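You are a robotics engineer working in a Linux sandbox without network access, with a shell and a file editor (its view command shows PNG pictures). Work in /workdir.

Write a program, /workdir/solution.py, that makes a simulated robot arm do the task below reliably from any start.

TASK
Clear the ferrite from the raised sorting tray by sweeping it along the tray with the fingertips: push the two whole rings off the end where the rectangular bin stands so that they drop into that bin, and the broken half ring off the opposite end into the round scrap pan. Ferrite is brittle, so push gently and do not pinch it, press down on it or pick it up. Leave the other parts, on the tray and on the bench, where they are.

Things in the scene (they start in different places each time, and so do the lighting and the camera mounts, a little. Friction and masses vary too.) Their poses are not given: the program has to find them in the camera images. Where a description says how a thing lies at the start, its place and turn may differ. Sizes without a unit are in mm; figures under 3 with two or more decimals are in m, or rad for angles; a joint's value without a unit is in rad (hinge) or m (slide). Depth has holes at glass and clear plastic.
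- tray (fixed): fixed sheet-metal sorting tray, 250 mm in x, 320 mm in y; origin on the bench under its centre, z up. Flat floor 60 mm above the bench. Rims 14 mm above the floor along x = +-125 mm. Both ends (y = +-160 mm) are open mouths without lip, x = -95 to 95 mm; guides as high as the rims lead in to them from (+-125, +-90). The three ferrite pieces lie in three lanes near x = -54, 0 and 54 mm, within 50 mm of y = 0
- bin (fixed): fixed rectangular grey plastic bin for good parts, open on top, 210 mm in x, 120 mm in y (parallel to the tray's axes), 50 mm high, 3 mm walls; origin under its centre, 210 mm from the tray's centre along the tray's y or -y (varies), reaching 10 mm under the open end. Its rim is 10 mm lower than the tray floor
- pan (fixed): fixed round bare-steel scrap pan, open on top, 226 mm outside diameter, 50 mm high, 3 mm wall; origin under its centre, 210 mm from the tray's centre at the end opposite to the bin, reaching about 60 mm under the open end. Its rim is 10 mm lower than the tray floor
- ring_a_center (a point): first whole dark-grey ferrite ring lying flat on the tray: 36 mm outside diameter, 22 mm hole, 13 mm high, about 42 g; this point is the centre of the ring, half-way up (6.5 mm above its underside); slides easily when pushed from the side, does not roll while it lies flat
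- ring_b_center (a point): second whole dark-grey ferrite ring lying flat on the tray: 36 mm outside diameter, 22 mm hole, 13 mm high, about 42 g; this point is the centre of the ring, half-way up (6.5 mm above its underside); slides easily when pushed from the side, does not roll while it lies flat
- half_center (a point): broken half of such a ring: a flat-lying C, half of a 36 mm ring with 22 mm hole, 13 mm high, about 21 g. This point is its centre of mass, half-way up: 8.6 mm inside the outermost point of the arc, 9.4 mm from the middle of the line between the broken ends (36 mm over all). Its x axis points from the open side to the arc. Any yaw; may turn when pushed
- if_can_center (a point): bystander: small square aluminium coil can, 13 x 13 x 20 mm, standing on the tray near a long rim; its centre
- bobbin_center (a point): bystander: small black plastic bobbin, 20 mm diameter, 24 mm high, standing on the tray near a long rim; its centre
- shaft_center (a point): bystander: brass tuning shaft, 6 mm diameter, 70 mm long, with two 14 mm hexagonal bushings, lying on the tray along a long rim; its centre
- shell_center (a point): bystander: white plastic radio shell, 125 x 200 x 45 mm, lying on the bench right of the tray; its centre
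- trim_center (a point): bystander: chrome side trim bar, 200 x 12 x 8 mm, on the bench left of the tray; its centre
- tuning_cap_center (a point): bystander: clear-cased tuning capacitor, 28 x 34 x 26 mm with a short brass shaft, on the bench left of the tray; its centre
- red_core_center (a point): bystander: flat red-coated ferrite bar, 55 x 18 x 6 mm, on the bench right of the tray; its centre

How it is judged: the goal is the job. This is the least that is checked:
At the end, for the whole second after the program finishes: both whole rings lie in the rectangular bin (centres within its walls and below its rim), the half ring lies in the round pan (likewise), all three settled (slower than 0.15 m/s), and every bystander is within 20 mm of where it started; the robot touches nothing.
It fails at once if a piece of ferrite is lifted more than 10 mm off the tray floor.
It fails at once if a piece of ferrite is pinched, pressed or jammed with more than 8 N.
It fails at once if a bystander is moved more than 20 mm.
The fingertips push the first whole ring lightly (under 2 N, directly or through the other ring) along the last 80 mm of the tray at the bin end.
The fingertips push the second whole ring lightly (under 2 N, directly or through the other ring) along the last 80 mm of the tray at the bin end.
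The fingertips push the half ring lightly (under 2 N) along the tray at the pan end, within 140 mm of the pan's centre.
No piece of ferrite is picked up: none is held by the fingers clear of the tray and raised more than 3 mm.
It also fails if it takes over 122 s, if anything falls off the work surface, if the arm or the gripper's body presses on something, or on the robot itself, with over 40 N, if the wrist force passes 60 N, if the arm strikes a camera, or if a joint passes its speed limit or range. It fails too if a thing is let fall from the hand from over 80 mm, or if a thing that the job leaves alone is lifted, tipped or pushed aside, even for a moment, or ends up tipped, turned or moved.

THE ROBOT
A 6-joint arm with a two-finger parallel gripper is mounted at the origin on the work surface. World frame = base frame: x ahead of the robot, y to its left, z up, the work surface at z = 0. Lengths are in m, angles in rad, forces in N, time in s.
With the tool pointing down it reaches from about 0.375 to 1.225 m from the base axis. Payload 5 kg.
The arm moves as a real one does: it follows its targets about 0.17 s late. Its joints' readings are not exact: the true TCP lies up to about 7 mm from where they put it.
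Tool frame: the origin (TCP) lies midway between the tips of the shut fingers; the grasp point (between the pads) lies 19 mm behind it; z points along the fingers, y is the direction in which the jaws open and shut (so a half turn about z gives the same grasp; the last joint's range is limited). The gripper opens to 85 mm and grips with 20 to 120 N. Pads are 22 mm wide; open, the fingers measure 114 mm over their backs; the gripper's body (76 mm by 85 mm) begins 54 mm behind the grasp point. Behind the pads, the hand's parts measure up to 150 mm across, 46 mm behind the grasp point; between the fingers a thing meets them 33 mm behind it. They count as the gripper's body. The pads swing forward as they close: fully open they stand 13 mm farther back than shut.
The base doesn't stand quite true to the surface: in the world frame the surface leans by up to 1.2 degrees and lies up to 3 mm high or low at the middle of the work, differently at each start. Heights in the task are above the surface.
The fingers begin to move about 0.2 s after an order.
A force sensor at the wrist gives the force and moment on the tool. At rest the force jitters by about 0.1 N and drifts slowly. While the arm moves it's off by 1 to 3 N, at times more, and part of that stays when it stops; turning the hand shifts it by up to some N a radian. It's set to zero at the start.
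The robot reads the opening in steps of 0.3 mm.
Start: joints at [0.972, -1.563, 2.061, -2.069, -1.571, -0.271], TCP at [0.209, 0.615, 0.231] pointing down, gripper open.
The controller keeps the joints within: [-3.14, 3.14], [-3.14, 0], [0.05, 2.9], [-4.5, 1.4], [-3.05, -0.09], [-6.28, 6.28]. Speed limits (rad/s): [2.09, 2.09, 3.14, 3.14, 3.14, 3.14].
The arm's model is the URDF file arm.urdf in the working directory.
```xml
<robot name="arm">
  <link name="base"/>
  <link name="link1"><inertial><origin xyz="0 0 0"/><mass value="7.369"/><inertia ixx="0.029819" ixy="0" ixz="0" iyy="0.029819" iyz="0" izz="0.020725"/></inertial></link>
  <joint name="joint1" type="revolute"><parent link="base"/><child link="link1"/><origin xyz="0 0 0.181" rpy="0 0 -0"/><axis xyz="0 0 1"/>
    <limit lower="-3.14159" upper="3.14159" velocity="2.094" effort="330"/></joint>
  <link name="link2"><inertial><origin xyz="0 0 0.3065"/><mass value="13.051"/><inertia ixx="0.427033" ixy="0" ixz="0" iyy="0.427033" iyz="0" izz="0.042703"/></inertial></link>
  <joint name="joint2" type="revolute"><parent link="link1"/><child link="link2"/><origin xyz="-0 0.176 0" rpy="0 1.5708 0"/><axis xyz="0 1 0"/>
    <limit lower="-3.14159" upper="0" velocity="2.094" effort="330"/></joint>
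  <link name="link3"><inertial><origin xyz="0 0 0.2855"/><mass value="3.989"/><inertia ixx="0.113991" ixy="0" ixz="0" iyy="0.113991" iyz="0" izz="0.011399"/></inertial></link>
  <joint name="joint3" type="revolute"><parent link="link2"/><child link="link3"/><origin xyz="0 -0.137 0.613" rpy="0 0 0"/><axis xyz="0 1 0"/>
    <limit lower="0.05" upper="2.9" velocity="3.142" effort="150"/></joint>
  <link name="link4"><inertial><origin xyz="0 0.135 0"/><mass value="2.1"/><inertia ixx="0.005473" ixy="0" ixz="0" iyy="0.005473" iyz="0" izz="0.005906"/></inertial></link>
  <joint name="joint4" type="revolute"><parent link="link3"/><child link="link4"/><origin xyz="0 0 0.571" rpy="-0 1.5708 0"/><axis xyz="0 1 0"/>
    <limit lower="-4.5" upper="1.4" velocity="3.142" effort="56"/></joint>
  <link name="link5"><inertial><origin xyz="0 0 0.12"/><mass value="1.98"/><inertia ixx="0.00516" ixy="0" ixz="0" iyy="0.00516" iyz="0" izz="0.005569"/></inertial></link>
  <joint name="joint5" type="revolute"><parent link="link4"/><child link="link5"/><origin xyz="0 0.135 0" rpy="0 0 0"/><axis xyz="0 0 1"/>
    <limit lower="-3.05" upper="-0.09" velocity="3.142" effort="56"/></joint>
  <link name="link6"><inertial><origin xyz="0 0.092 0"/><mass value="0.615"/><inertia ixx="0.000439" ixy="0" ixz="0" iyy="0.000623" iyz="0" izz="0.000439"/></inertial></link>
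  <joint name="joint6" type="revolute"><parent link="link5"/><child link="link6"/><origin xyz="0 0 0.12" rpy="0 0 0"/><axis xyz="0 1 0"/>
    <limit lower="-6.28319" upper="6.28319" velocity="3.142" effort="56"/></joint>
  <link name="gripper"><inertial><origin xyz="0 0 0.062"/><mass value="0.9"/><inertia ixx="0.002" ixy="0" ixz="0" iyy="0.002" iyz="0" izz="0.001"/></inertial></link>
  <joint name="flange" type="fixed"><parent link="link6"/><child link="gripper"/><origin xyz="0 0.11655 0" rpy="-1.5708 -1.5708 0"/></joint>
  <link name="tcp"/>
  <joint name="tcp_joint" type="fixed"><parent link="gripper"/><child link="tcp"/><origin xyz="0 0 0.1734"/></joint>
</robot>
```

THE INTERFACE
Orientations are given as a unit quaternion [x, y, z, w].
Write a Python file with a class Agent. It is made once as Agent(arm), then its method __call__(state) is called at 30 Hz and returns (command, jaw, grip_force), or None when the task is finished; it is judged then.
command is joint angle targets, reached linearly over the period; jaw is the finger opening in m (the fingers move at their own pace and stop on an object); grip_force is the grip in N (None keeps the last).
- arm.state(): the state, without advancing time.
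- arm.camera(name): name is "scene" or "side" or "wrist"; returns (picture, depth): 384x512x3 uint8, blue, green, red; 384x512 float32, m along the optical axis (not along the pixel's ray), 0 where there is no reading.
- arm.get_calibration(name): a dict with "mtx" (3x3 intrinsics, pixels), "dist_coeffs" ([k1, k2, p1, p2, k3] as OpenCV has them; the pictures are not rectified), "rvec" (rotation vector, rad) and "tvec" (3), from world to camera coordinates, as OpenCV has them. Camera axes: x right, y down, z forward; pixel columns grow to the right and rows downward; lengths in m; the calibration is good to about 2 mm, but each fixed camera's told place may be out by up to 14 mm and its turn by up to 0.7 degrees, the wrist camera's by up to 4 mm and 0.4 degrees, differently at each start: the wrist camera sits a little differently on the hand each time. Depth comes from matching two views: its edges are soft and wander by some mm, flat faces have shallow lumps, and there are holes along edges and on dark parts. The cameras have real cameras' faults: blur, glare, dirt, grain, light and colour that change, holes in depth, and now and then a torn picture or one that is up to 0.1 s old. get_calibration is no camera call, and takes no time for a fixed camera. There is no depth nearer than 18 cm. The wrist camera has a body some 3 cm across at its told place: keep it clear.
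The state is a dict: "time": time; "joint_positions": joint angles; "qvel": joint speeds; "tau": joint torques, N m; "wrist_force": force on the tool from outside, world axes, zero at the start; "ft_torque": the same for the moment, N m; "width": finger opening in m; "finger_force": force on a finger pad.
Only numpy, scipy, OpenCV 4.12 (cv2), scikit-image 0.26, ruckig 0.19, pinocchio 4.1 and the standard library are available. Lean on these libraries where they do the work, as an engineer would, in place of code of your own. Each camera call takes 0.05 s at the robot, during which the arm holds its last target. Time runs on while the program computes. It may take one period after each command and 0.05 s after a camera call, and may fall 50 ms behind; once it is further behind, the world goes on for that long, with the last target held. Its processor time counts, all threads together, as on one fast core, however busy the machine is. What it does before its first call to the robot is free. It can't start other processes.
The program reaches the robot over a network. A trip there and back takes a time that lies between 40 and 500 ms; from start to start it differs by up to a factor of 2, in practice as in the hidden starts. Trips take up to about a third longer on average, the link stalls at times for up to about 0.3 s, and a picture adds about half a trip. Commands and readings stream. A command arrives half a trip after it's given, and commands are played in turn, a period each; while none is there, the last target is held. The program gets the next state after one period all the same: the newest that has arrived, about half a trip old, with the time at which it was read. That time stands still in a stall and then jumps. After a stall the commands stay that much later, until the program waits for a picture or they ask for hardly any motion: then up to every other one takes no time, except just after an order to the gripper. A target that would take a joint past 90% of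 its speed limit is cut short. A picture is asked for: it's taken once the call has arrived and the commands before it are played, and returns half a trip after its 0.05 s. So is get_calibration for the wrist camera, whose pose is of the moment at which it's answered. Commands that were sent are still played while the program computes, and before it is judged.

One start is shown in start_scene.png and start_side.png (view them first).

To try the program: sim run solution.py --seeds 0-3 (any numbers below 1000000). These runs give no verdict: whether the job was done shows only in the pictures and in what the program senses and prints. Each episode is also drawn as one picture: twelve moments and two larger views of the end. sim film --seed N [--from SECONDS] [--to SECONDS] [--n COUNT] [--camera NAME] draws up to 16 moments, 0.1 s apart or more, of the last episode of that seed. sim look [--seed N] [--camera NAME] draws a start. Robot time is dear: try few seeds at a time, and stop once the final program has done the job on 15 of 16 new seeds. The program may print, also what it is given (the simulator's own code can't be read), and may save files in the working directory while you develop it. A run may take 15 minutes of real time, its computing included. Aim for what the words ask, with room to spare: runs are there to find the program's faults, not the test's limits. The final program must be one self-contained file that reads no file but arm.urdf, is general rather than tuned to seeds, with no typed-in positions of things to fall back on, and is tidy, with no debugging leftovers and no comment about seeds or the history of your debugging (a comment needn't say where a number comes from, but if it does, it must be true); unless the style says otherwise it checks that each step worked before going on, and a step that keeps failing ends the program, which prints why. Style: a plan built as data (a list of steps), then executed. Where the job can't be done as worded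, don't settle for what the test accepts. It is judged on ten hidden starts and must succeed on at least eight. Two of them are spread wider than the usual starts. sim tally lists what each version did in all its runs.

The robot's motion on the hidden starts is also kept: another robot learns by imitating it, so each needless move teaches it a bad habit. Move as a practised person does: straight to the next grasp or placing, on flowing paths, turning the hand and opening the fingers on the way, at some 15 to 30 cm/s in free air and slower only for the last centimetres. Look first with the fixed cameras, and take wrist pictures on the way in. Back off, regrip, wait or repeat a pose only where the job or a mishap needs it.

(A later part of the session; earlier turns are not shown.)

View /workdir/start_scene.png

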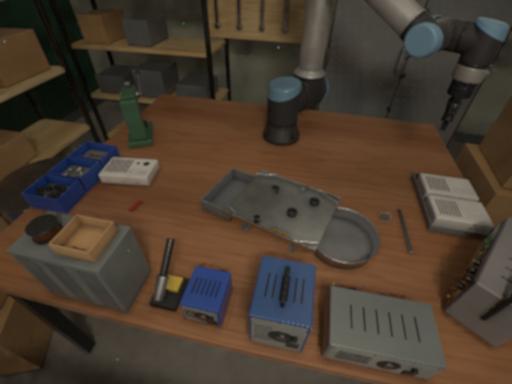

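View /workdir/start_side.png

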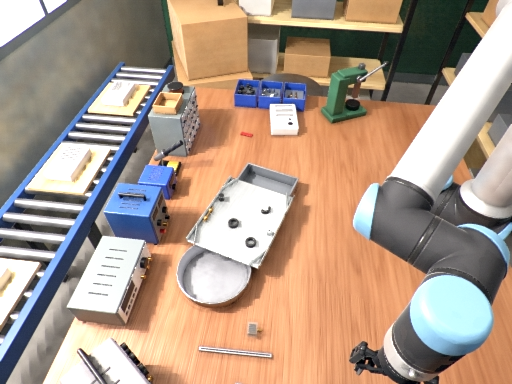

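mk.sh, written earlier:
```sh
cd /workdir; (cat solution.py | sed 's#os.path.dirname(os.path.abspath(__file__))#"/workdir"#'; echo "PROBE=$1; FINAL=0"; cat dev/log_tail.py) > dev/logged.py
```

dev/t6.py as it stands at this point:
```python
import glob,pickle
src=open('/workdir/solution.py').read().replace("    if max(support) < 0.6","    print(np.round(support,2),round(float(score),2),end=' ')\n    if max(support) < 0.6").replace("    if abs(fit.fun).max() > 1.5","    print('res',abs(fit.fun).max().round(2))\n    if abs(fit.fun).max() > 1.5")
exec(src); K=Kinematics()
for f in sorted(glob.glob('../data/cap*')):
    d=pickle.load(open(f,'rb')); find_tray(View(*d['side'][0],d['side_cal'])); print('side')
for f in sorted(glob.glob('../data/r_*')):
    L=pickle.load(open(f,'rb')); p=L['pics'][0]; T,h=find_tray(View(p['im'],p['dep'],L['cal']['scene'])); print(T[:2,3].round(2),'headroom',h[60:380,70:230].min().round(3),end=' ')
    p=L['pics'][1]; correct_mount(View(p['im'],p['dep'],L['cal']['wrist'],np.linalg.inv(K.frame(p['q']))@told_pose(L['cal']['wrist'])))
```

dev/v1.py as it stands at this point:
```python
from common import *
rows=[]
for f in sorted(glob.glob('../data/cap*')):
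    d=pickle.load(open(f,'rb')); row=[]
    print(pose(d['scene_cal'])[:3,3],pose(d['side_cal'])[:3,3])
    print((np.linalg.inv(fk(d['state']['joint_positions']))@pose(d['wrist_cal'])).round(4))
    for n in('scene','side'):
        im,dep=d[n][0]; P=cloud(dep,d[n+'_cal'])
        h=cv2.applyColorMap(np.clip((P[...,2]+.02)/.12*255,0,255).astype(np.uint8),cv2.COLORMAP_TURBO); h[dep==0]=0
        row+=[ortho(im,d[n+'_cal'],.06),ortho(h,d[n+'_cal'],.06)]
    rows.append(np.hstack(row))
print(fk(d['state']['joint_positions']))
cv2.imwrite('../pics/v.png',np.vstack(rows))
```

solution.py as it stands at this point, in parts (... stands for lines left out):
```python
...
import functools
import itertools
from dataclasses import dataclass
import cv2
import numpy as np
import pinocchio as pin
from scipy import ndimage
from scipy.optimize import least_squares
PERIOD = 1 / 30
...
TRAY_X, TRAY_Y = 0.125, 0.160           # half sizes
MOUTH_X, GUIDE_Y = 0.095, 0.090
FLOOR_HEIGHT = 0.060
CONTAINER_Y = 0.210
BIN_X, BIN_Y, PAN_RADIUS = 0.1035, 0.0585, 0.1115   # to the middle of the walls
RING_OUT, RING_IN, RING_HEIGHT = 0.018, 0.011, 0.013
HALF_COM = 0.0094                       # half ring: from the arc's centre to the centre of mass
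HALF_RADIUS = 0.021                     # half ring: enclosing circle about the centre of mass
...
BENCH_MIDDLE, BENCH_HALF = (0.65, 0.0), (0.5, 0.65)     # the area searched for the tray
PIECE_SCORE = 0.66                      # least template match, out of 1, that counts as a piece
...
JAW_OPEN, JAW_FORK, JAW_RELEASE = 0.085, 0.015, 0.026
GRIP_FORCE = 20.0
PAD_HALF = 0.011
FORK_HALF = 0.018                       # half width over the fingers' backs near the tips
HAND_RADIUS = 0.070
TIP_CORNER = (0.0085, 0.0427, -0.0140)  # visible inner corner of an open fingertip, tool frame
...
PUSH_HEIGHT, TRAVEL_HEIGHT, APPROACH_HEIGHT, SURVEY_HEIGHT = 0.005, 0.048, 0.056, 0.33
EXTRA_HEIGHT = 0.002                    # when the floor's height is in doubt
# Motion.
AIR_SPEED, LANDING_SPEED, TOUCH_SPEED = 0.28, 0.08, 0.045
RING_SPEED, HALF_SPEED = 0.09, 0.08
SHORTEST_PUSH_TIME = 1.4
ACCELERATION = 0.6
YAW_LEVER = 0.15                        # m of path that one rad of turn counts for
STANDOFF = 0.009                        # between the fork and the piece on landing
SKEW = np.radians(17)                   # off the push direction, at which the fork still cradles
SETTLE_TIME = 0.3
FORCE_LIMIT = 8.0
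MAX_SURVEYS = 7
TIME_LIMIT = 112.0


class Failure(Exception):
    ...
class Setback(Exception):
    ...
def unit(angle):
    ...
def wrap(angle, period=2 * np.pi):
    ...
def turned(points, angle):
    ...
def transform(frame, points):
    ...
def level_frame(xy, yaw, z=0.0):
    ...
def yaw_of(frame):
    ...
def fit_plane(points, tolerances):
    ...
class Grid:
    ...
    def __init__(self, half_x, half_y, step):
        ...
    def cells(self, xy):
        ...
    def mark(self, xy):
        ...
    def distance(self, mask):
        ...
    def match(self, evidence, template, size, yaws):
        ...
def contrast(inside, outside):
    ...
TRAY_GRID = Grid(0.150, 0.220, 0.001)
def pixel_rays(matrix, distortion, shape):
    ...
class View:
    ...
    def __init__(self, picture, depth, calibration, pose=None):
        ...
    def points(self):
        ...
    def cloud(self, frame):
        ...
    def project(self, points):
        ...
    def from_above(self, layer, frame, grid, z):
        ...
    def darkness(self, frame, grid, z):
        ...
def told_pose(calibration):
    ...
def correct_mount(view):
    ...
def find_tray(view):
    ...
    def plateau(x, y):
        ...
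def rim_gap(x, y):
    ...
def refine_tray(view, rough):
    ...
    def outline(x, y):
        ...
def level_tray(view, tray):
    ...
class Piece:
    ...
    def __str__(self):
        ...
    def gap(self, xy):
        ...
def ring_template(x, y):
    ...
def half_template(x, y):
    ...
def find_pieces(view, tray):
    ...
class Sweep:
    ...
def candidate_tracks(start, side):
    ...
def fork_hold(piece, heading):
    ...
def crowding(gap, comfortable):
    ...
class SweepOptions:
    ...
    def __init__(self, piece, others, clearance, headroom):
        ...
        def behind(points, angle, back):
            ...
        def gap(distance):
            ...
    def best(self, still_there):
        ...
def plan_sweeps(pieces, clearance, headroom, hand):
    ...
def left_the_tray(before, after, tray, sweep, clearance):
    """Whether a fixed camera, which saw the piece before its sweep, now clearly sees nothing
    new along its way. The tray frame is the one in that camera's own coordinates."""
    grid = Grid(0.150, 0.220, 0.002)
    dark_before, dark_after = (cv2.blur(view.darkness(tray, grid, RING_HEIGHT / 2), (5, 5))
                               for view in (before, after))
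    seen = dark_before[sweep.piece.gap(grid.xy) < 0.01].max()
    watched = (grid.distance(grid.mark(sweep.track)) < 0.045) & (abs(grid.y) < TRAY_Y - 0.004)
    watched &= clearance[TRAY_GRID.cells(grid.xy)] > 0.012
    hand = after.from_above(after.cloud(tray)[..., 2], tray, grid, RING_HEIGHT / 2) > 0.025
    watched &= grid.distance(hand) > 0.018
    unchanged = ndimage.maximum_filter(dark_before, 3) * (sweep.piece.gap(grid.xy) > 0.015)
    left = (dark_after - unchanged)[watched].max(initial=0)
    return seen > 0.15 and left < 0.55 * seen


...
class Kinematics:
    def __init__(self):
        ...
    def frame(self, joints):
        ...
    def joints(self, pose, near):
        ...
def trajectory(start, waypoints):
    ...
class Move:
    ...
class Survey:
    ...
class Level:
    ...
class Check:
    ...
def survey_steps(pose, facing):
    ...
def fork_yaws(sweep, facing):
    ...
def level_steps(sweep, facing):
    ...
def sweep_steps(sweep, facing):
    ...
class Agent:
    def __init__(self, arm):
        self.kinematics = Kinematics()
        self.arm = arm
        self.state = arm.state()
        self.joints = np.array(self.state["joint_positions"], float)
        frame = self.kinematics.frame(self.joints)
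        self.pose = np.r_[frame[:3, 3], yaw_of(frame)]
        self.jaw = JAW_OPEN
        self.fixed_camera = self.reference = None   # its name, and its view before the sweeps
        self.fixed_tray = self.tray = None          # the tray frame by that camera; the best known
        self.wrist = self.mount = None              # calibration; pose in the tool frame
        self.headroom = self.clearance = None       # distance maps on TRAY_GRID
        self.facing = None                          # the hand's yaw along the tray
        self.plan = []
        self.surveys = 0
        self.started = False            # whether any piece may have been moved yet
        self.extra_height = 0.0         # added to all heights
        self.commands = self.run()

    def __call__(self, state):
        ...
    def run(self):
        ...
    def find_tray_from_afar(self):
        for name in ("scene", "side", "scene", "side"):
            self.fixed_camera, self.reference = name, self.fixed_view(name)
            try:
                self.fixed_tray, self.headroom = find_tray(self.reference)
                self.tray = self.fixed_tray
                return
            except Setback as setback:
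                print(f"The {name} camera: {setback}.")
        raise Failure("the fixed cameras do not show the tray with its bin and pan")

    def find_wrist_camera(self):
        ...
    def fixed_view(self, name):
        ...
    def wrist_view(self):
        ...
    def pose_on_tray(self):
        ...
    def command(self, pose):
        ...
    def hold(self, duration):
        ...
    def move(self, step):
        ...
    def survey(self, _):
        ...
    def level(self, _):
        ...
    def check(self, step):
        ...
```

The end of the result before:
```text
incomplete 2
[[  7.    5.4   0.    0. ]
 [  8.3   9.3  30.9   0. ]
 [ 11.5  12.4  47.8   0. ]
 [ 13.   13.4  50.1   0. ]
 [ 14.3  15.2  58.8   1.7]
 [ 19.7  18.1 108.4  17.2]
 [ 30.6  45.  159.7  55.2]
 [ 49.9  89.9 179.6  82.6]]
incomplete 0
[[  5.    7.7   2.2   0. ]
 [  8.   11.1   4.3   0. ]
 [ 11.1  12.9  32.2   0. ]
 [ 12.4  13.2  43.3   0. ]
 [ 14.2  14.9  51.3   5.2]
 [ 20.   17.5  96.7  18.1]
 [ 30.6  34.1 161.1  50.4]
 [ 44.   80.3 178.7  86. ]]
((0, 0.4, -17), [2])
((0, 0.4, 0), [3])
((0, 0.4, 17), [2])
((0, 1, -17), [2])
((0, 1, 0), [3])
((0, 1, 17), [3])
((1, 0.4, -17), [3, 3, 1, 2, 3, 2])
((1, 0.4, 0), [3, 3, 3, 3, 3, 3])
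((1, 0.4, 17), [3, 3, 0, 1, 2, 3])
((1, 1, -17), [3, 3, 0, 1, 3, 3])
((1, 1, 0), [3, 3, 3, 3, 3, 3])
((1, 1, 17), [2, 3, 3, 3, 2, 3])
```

```bash
cd /workdir; sed -i 's/np.radians(17)/np.radians(12)/; s/+ abs(skew)/+ 1.5 * abs(skew)/' solution.py; (cd dev; python3 plantest.py 1 0.055|head -3); sim run solution.py --seeds 100-103; sim film --seed 100 --n 2 --camera side
```

```text
incomplete 2
[[  2.4   5.4   0.    0. ]
 [  5.9  11.2  30.9   0. ]
seed 100: ran (24.67 s, 0.3 s of it while the program computed)
  peaks (forces smoothed over 0.04 s; joint_speed as a share of its limit): {'wrist_N': 1.0, 'joint_speed': 0.26}
  printed:
    Done: no ferrite is left on the tray.
seed 101: ran (26.6 s, 0.32 s of it while the program computed)
  peaks (forces smoothed over 0.04 s; joint_speed as a share of its limit): {'wrist_N': 1.57, 'joint_speed': 0.29}
  printed:
    Done: no ferrite is left on the tray.
seed 102: ran (29.64 s, 0.24 s of it while the program computed)
  peaks (forces smoothed over 0.04 s; joint_speed as a share of its limit): {'wrist_N': 1.56, 'joint_speed': 0.28}
  printed:
    Done: no ferrite is left on the tray.
seed 103: ran (24.82 s, 0.24 s of it while the program computed)
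  peaks (forces smoothed over 0.04 s; joint_speed as a share of its limit): {'wrist_N': 1.61, 'joint_speed': 0.31}
  printed:
    Done: no ferrite is left on the tray.
seed 100 drawn, picture: /workdir/pics/film_22_100.png
seed 101 drawn, picture: /workdir/pics/film_22_101.png
seed 102 drawn, picture: /workdir/pics/film_22_102.png
seed 103 drawn, picture: /workdir/pics/film_22_103.png
4 run
picture: /workdir/pics/part_2_100.png
```

View /workdir/pics/part_2_100.png

View /workdir/pics/film_22_102.png

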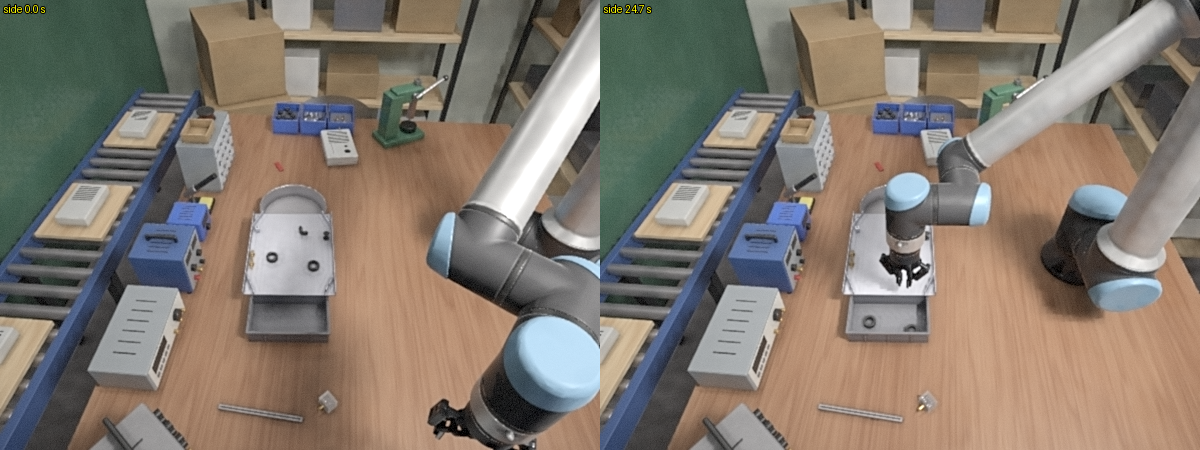

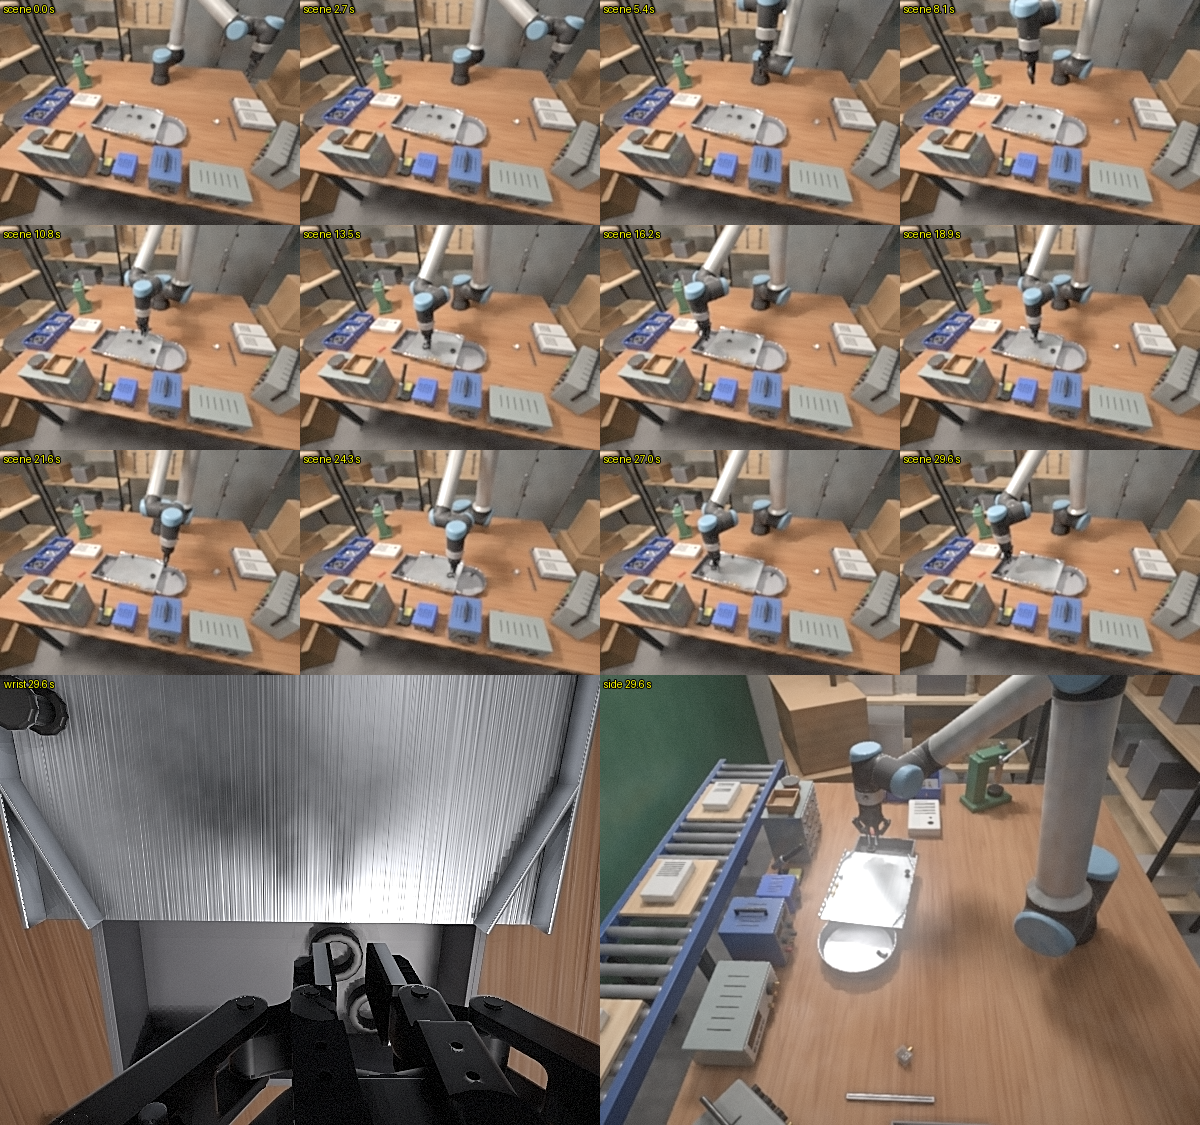

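```bash
cd /workdir; cat > dev/sheet.py <<'E'
import subprocess,sys,cv2,numpy as np
rows=[]
for s in sys.argv[2:]:
    g=lambda c:cv2.imread(subprocess.check_output(['sim','film','--seed',s,'--n','2','--camera',c],text=True).split()[-1])
    a,b,w=g('scene'),g('side'),g('wrist'); R=lambda i,wd:cv2.resize(i,(wd,330),interpolation=cv2.INTER_CUBIC)
    r=np.hstack([R(a[170:335,185:475],580),R(a[170:335,785:1075],580),R(b[150:390,770:1000],316),R(w[:,600:],440)]); cv2.putText(r,s,(5,25),0,.9,(0,255,255),2); rows.append(r)
cv2.imwrite(sys.argv[1],np.vstack(rows))
E
sim run solution.py --seeds 104-107 | grep -v drawn; python3 dev/sheet.py pics/s1.png 100 101 102 103; python3 dev/sheet.py pics/s2.png 104 105 106 107
```

View /workdir/pics/s1.png

View /workdir/pics/s2.png

```text
seed 104: ran (24.66 s, 0.43 s of it while the program computed)
  peaks (forces smoothed over 0.04 s; joint_speed as a share of its limit): {'wrist_N': 1.12, 'joint_speed': 0.26}
  printed:
    Done: no ferrite is left on the tray.
seed 105: ran (25.27 s, 0.36 s of it while the program computed)
  peaks (forces smoothed over 0.04 s; joint_speed as a share of its limit): {'wrist_N': 0.97, 'joint_speed': 0.27}
  printed:
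    Done: no ferrite is left on the tray.
seed 106: ran (25.18 s, 0.22 s of it while the program computed)
  peaks (forces smoothed over 0.04 s; joint_speed as a share of its limit): {'wrist_N': 1.98, 'joint_speed': 0.26}
  printed:
    Done: no ferrite is left on the tray.
seed 107: ran (32.56 s, 0.43 s of it while the program computed)
  peaks (forces smoothed over 0.04 s; joint_speed as a share of its limit): {'wrist_N': 1.68, 'joint_speed': 0.3}
  printed:
    Looking again: it is not clear that a ring has left the tray.
    Done: no ferrite is left on the tray.
4 run
```

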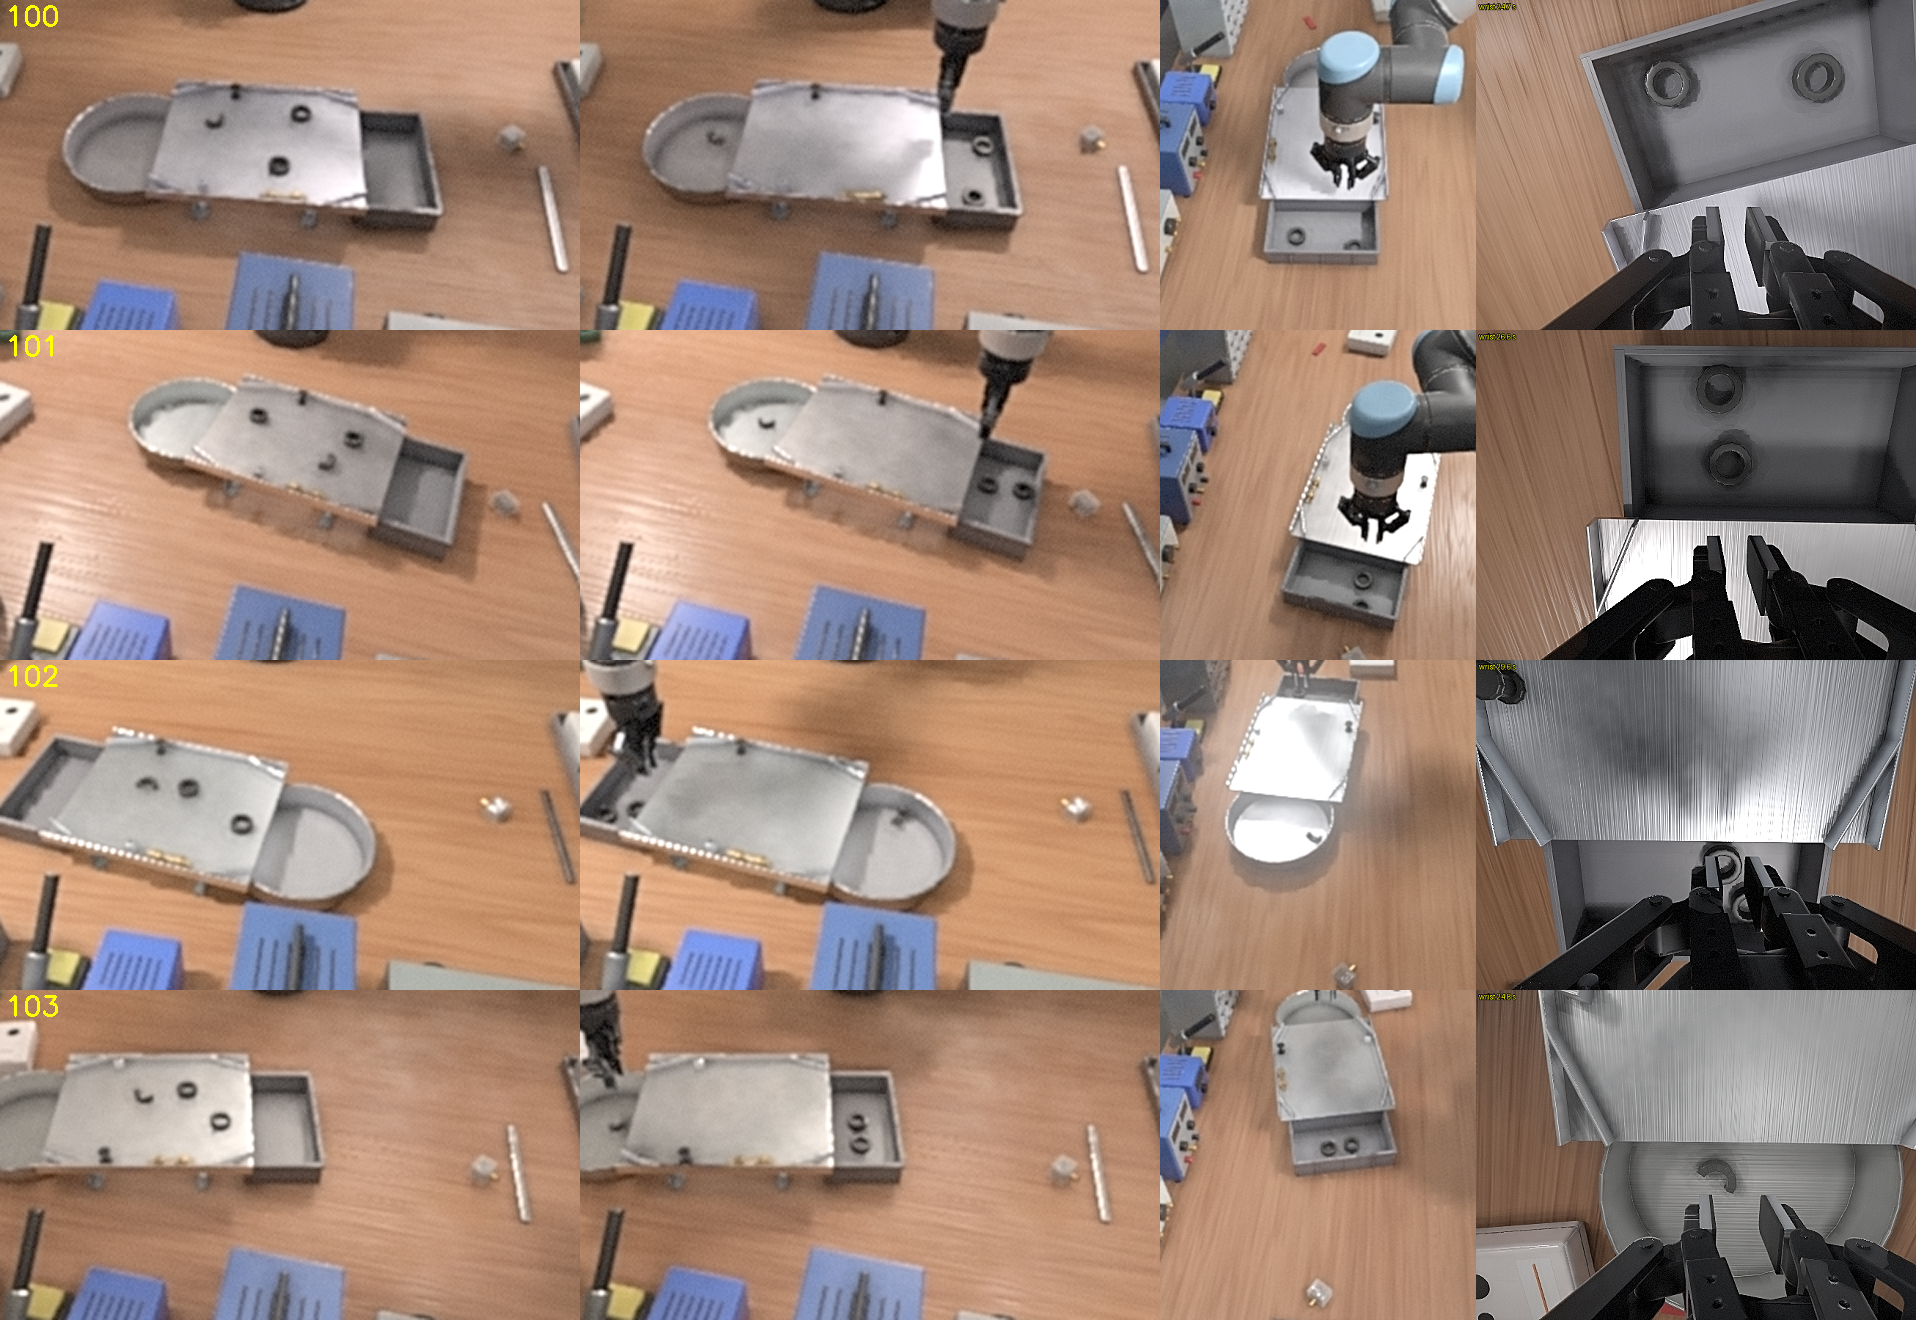

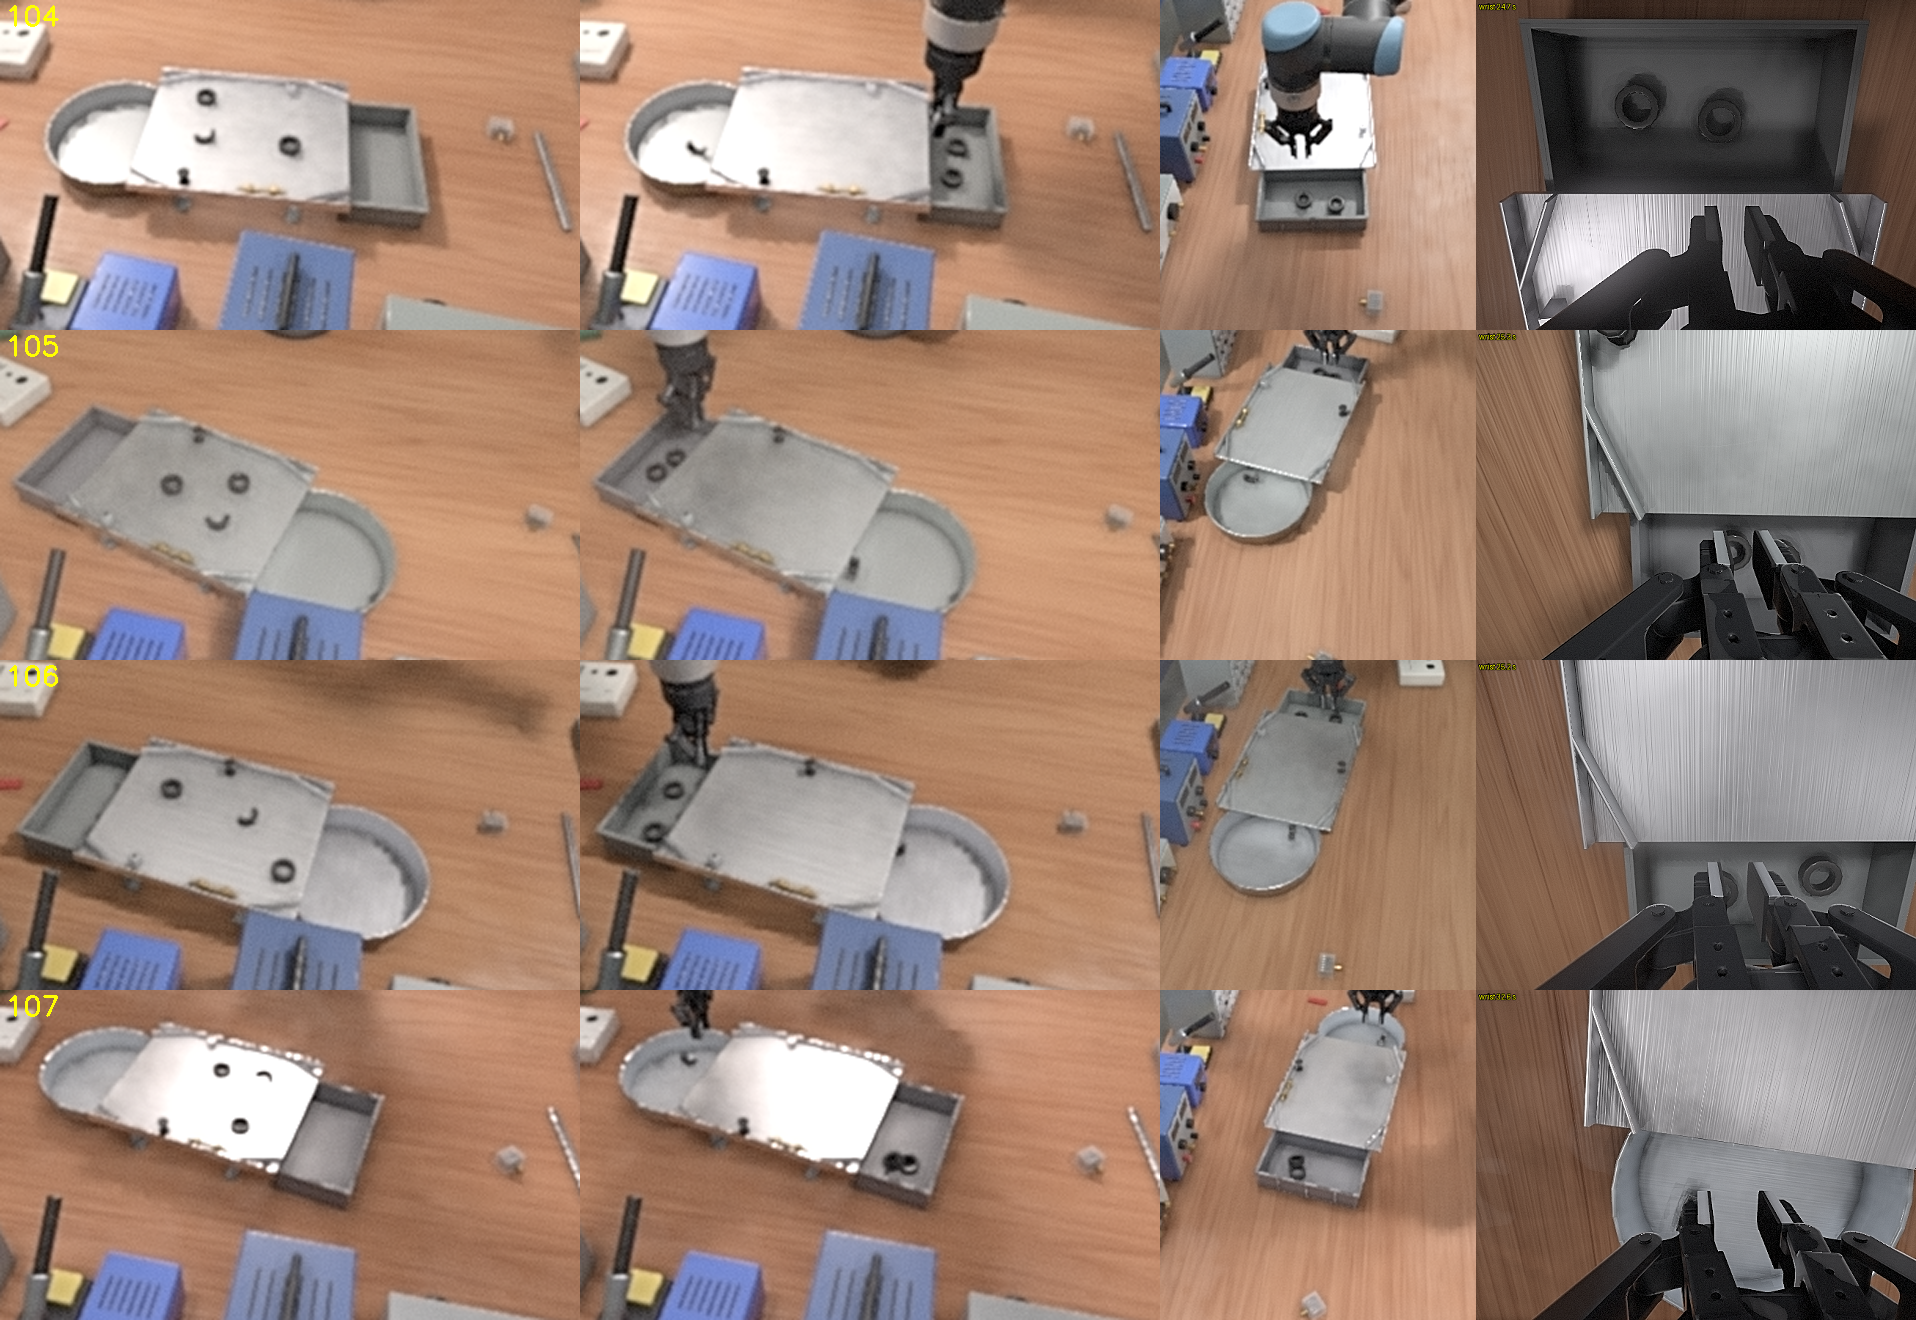

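```bash
cd /workdir; sh dev/mk.sh 0; sim run dev/logged.py --seeds 107; cd dev; python3 rep.py 1; cat > t7.py <<'E'
import glob,pickle
src=open('/workdir/solution.py').read().replace("    return seen >","    OUT.append((dark_after,dark_after-unchanged,watched,hand))\n    return seen >")
OUT=[]; exec(src)
L=pickle.load(open(sorted(glob.glob('../data/r_*'))[-1],'rb')); V=lambda p:View(p['im'],p['dep'],L['cal'][p['name']])
for c in L['checks']: left_the_tray(V(L['pics'][0]),V(L['pics'][c['i']]),L['fixed_tray'],Sweep(Piece(c['whole'],c['place'],c['yaw']),c['track'],c['fork']),c['clear'])
im=np.hstack([cv2.resize(np.dstack([w*100+h*155,(d*400).clip(0,255),(a*400).clip(0,255)]).astype(np.uint8),(301,441)) for a,d,w,h in OUT])
v=cv2.imread('../pics/v.png'); o=np.zeros_like(v); o[:,903:903+im.shape[1]]=im; cv2.imwrite('../pics/v.png',np.vstack([v,o]))
E
python3 t7.py
```

View /workdir/pics/v.png

```text
seed 107: ran (35.42 s, 0.47 s of it while the program computed)
  peaks (forces smoothed over 0.04 s; joint_speed as a share of its limit): {'wrist_N': 1.76, 'joint_speed': 0.3}
  printed:
      sweep a ring [-53.   1.] head [70. 65.] exit [0.02 0.16] 
      sweep a ring [57. 80.] head [102. 102.] exit [0.04 0.16] 
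      sweep the half ring [-69.  76.] head [-90. -82.] exit [-0.04 -0.16] rel -96
      level -3.3
    Looking again: it is not clear that a ring has left the tray.
      sweep a ring [57. 78.] head [102. 102.] exit [0.04 0.16] 
      sweep the half ring [-68.  77.] head [-90. -82.] exit [-0.04 -0.16] rel -96
      level -3.74
    Looking again: it is not clear that the half ring has left the tray.
    Done: no ferrite is left on the tray.
    /workdir/data/r_1799218445.466.pkl
seed 107 drawn, picture: /workdir/pics/film_27_107.png
1 run
1799218445.466.pkl finger max 0.09 wrist [2.4 2.4 2.2] mount [-0.8 -0.9 -1.7]
   rough err [-6. 10. 11.]
   rough err [-0.  2.  3.]
   rough err [-2. -0.  4.]
   ['plat 0.80', 'plat 0.88', 'outl 1.40', 'ring 0.93', 'ring 0.83', 'half 0.95', 'half 0.95', 'outl 1.43', 'ring 0.90', 'ring 0.48', 'half 0.89', 'half 0.92', 'outl 1.45', 'ring 0.19', 'half 0.45', 'half 0.44']
   checks [(0.13, 0.21), (0.3, 0.24), (0.04, 0.23)]
```

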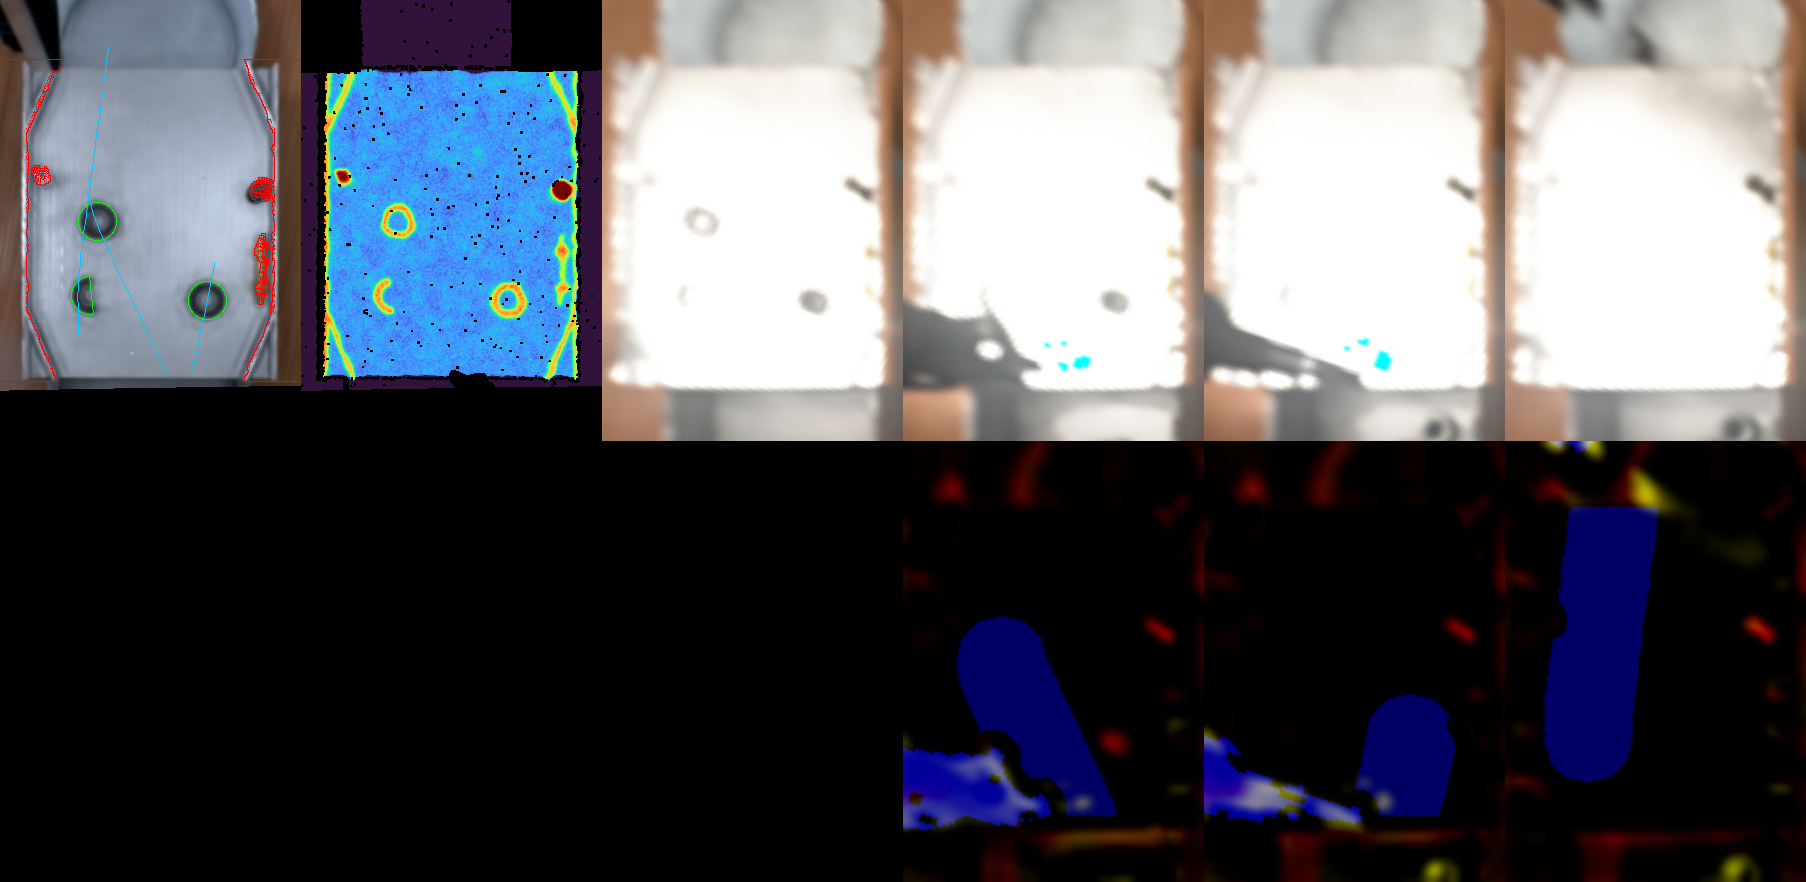

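```bash
cd /workdir; sim run solution.py --seeds 108-111 | grep -v drawn; python3 dev/sheet.py pics/s1.png 108 109 110 111
```

View /workdir/pics/s1.png

```text
seed 108: ran (25.62 s, 0.35 s of it while the program computed)
  peaks (forces smoothed over 0.04 s; joint_speed as a share of its limit): {'wrist_N': 0.96, 'joint_speed': 0.29}
  printed:
    Done: no ferrite is left on the tray.
seed 109: ran (32.4 s, 0.37 s of it while the program computed)
  peaks (forces smoothed over 0.04 s; joint_speed as a share of its limit): {'wrist_N': 1.62, 'joint_speed': 0.26}
  printed:
    Looking again: it is not clear that a ring has left the tray.
    Looking again: it is not clear that a ring has left the tray.
    Done: no ferrite is left on the tray.
seed 110: ran (34.86 s, 0.35 s of it while the program computed)
  peaks (forces smoothed over 0.04 s; joint_speed as a share of its limit): {'wrist_N': 0.92, 'joint_speed': 0.32}
  printed:
    Looking again: it is not clear that the half ring has left the tray.
    Done: no ferrite is left on the tray.
seed 111: ran (30.26 s, 0.32 s of it while the program computed)
  peaks (forces smoothed over 0.04 s; joint_speed as a share of its limit): {'wrist_N': 1.01, 'joint_speed': 0.59}
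  printed:
    Done: no ferrite is left on the tray.
4 run
```

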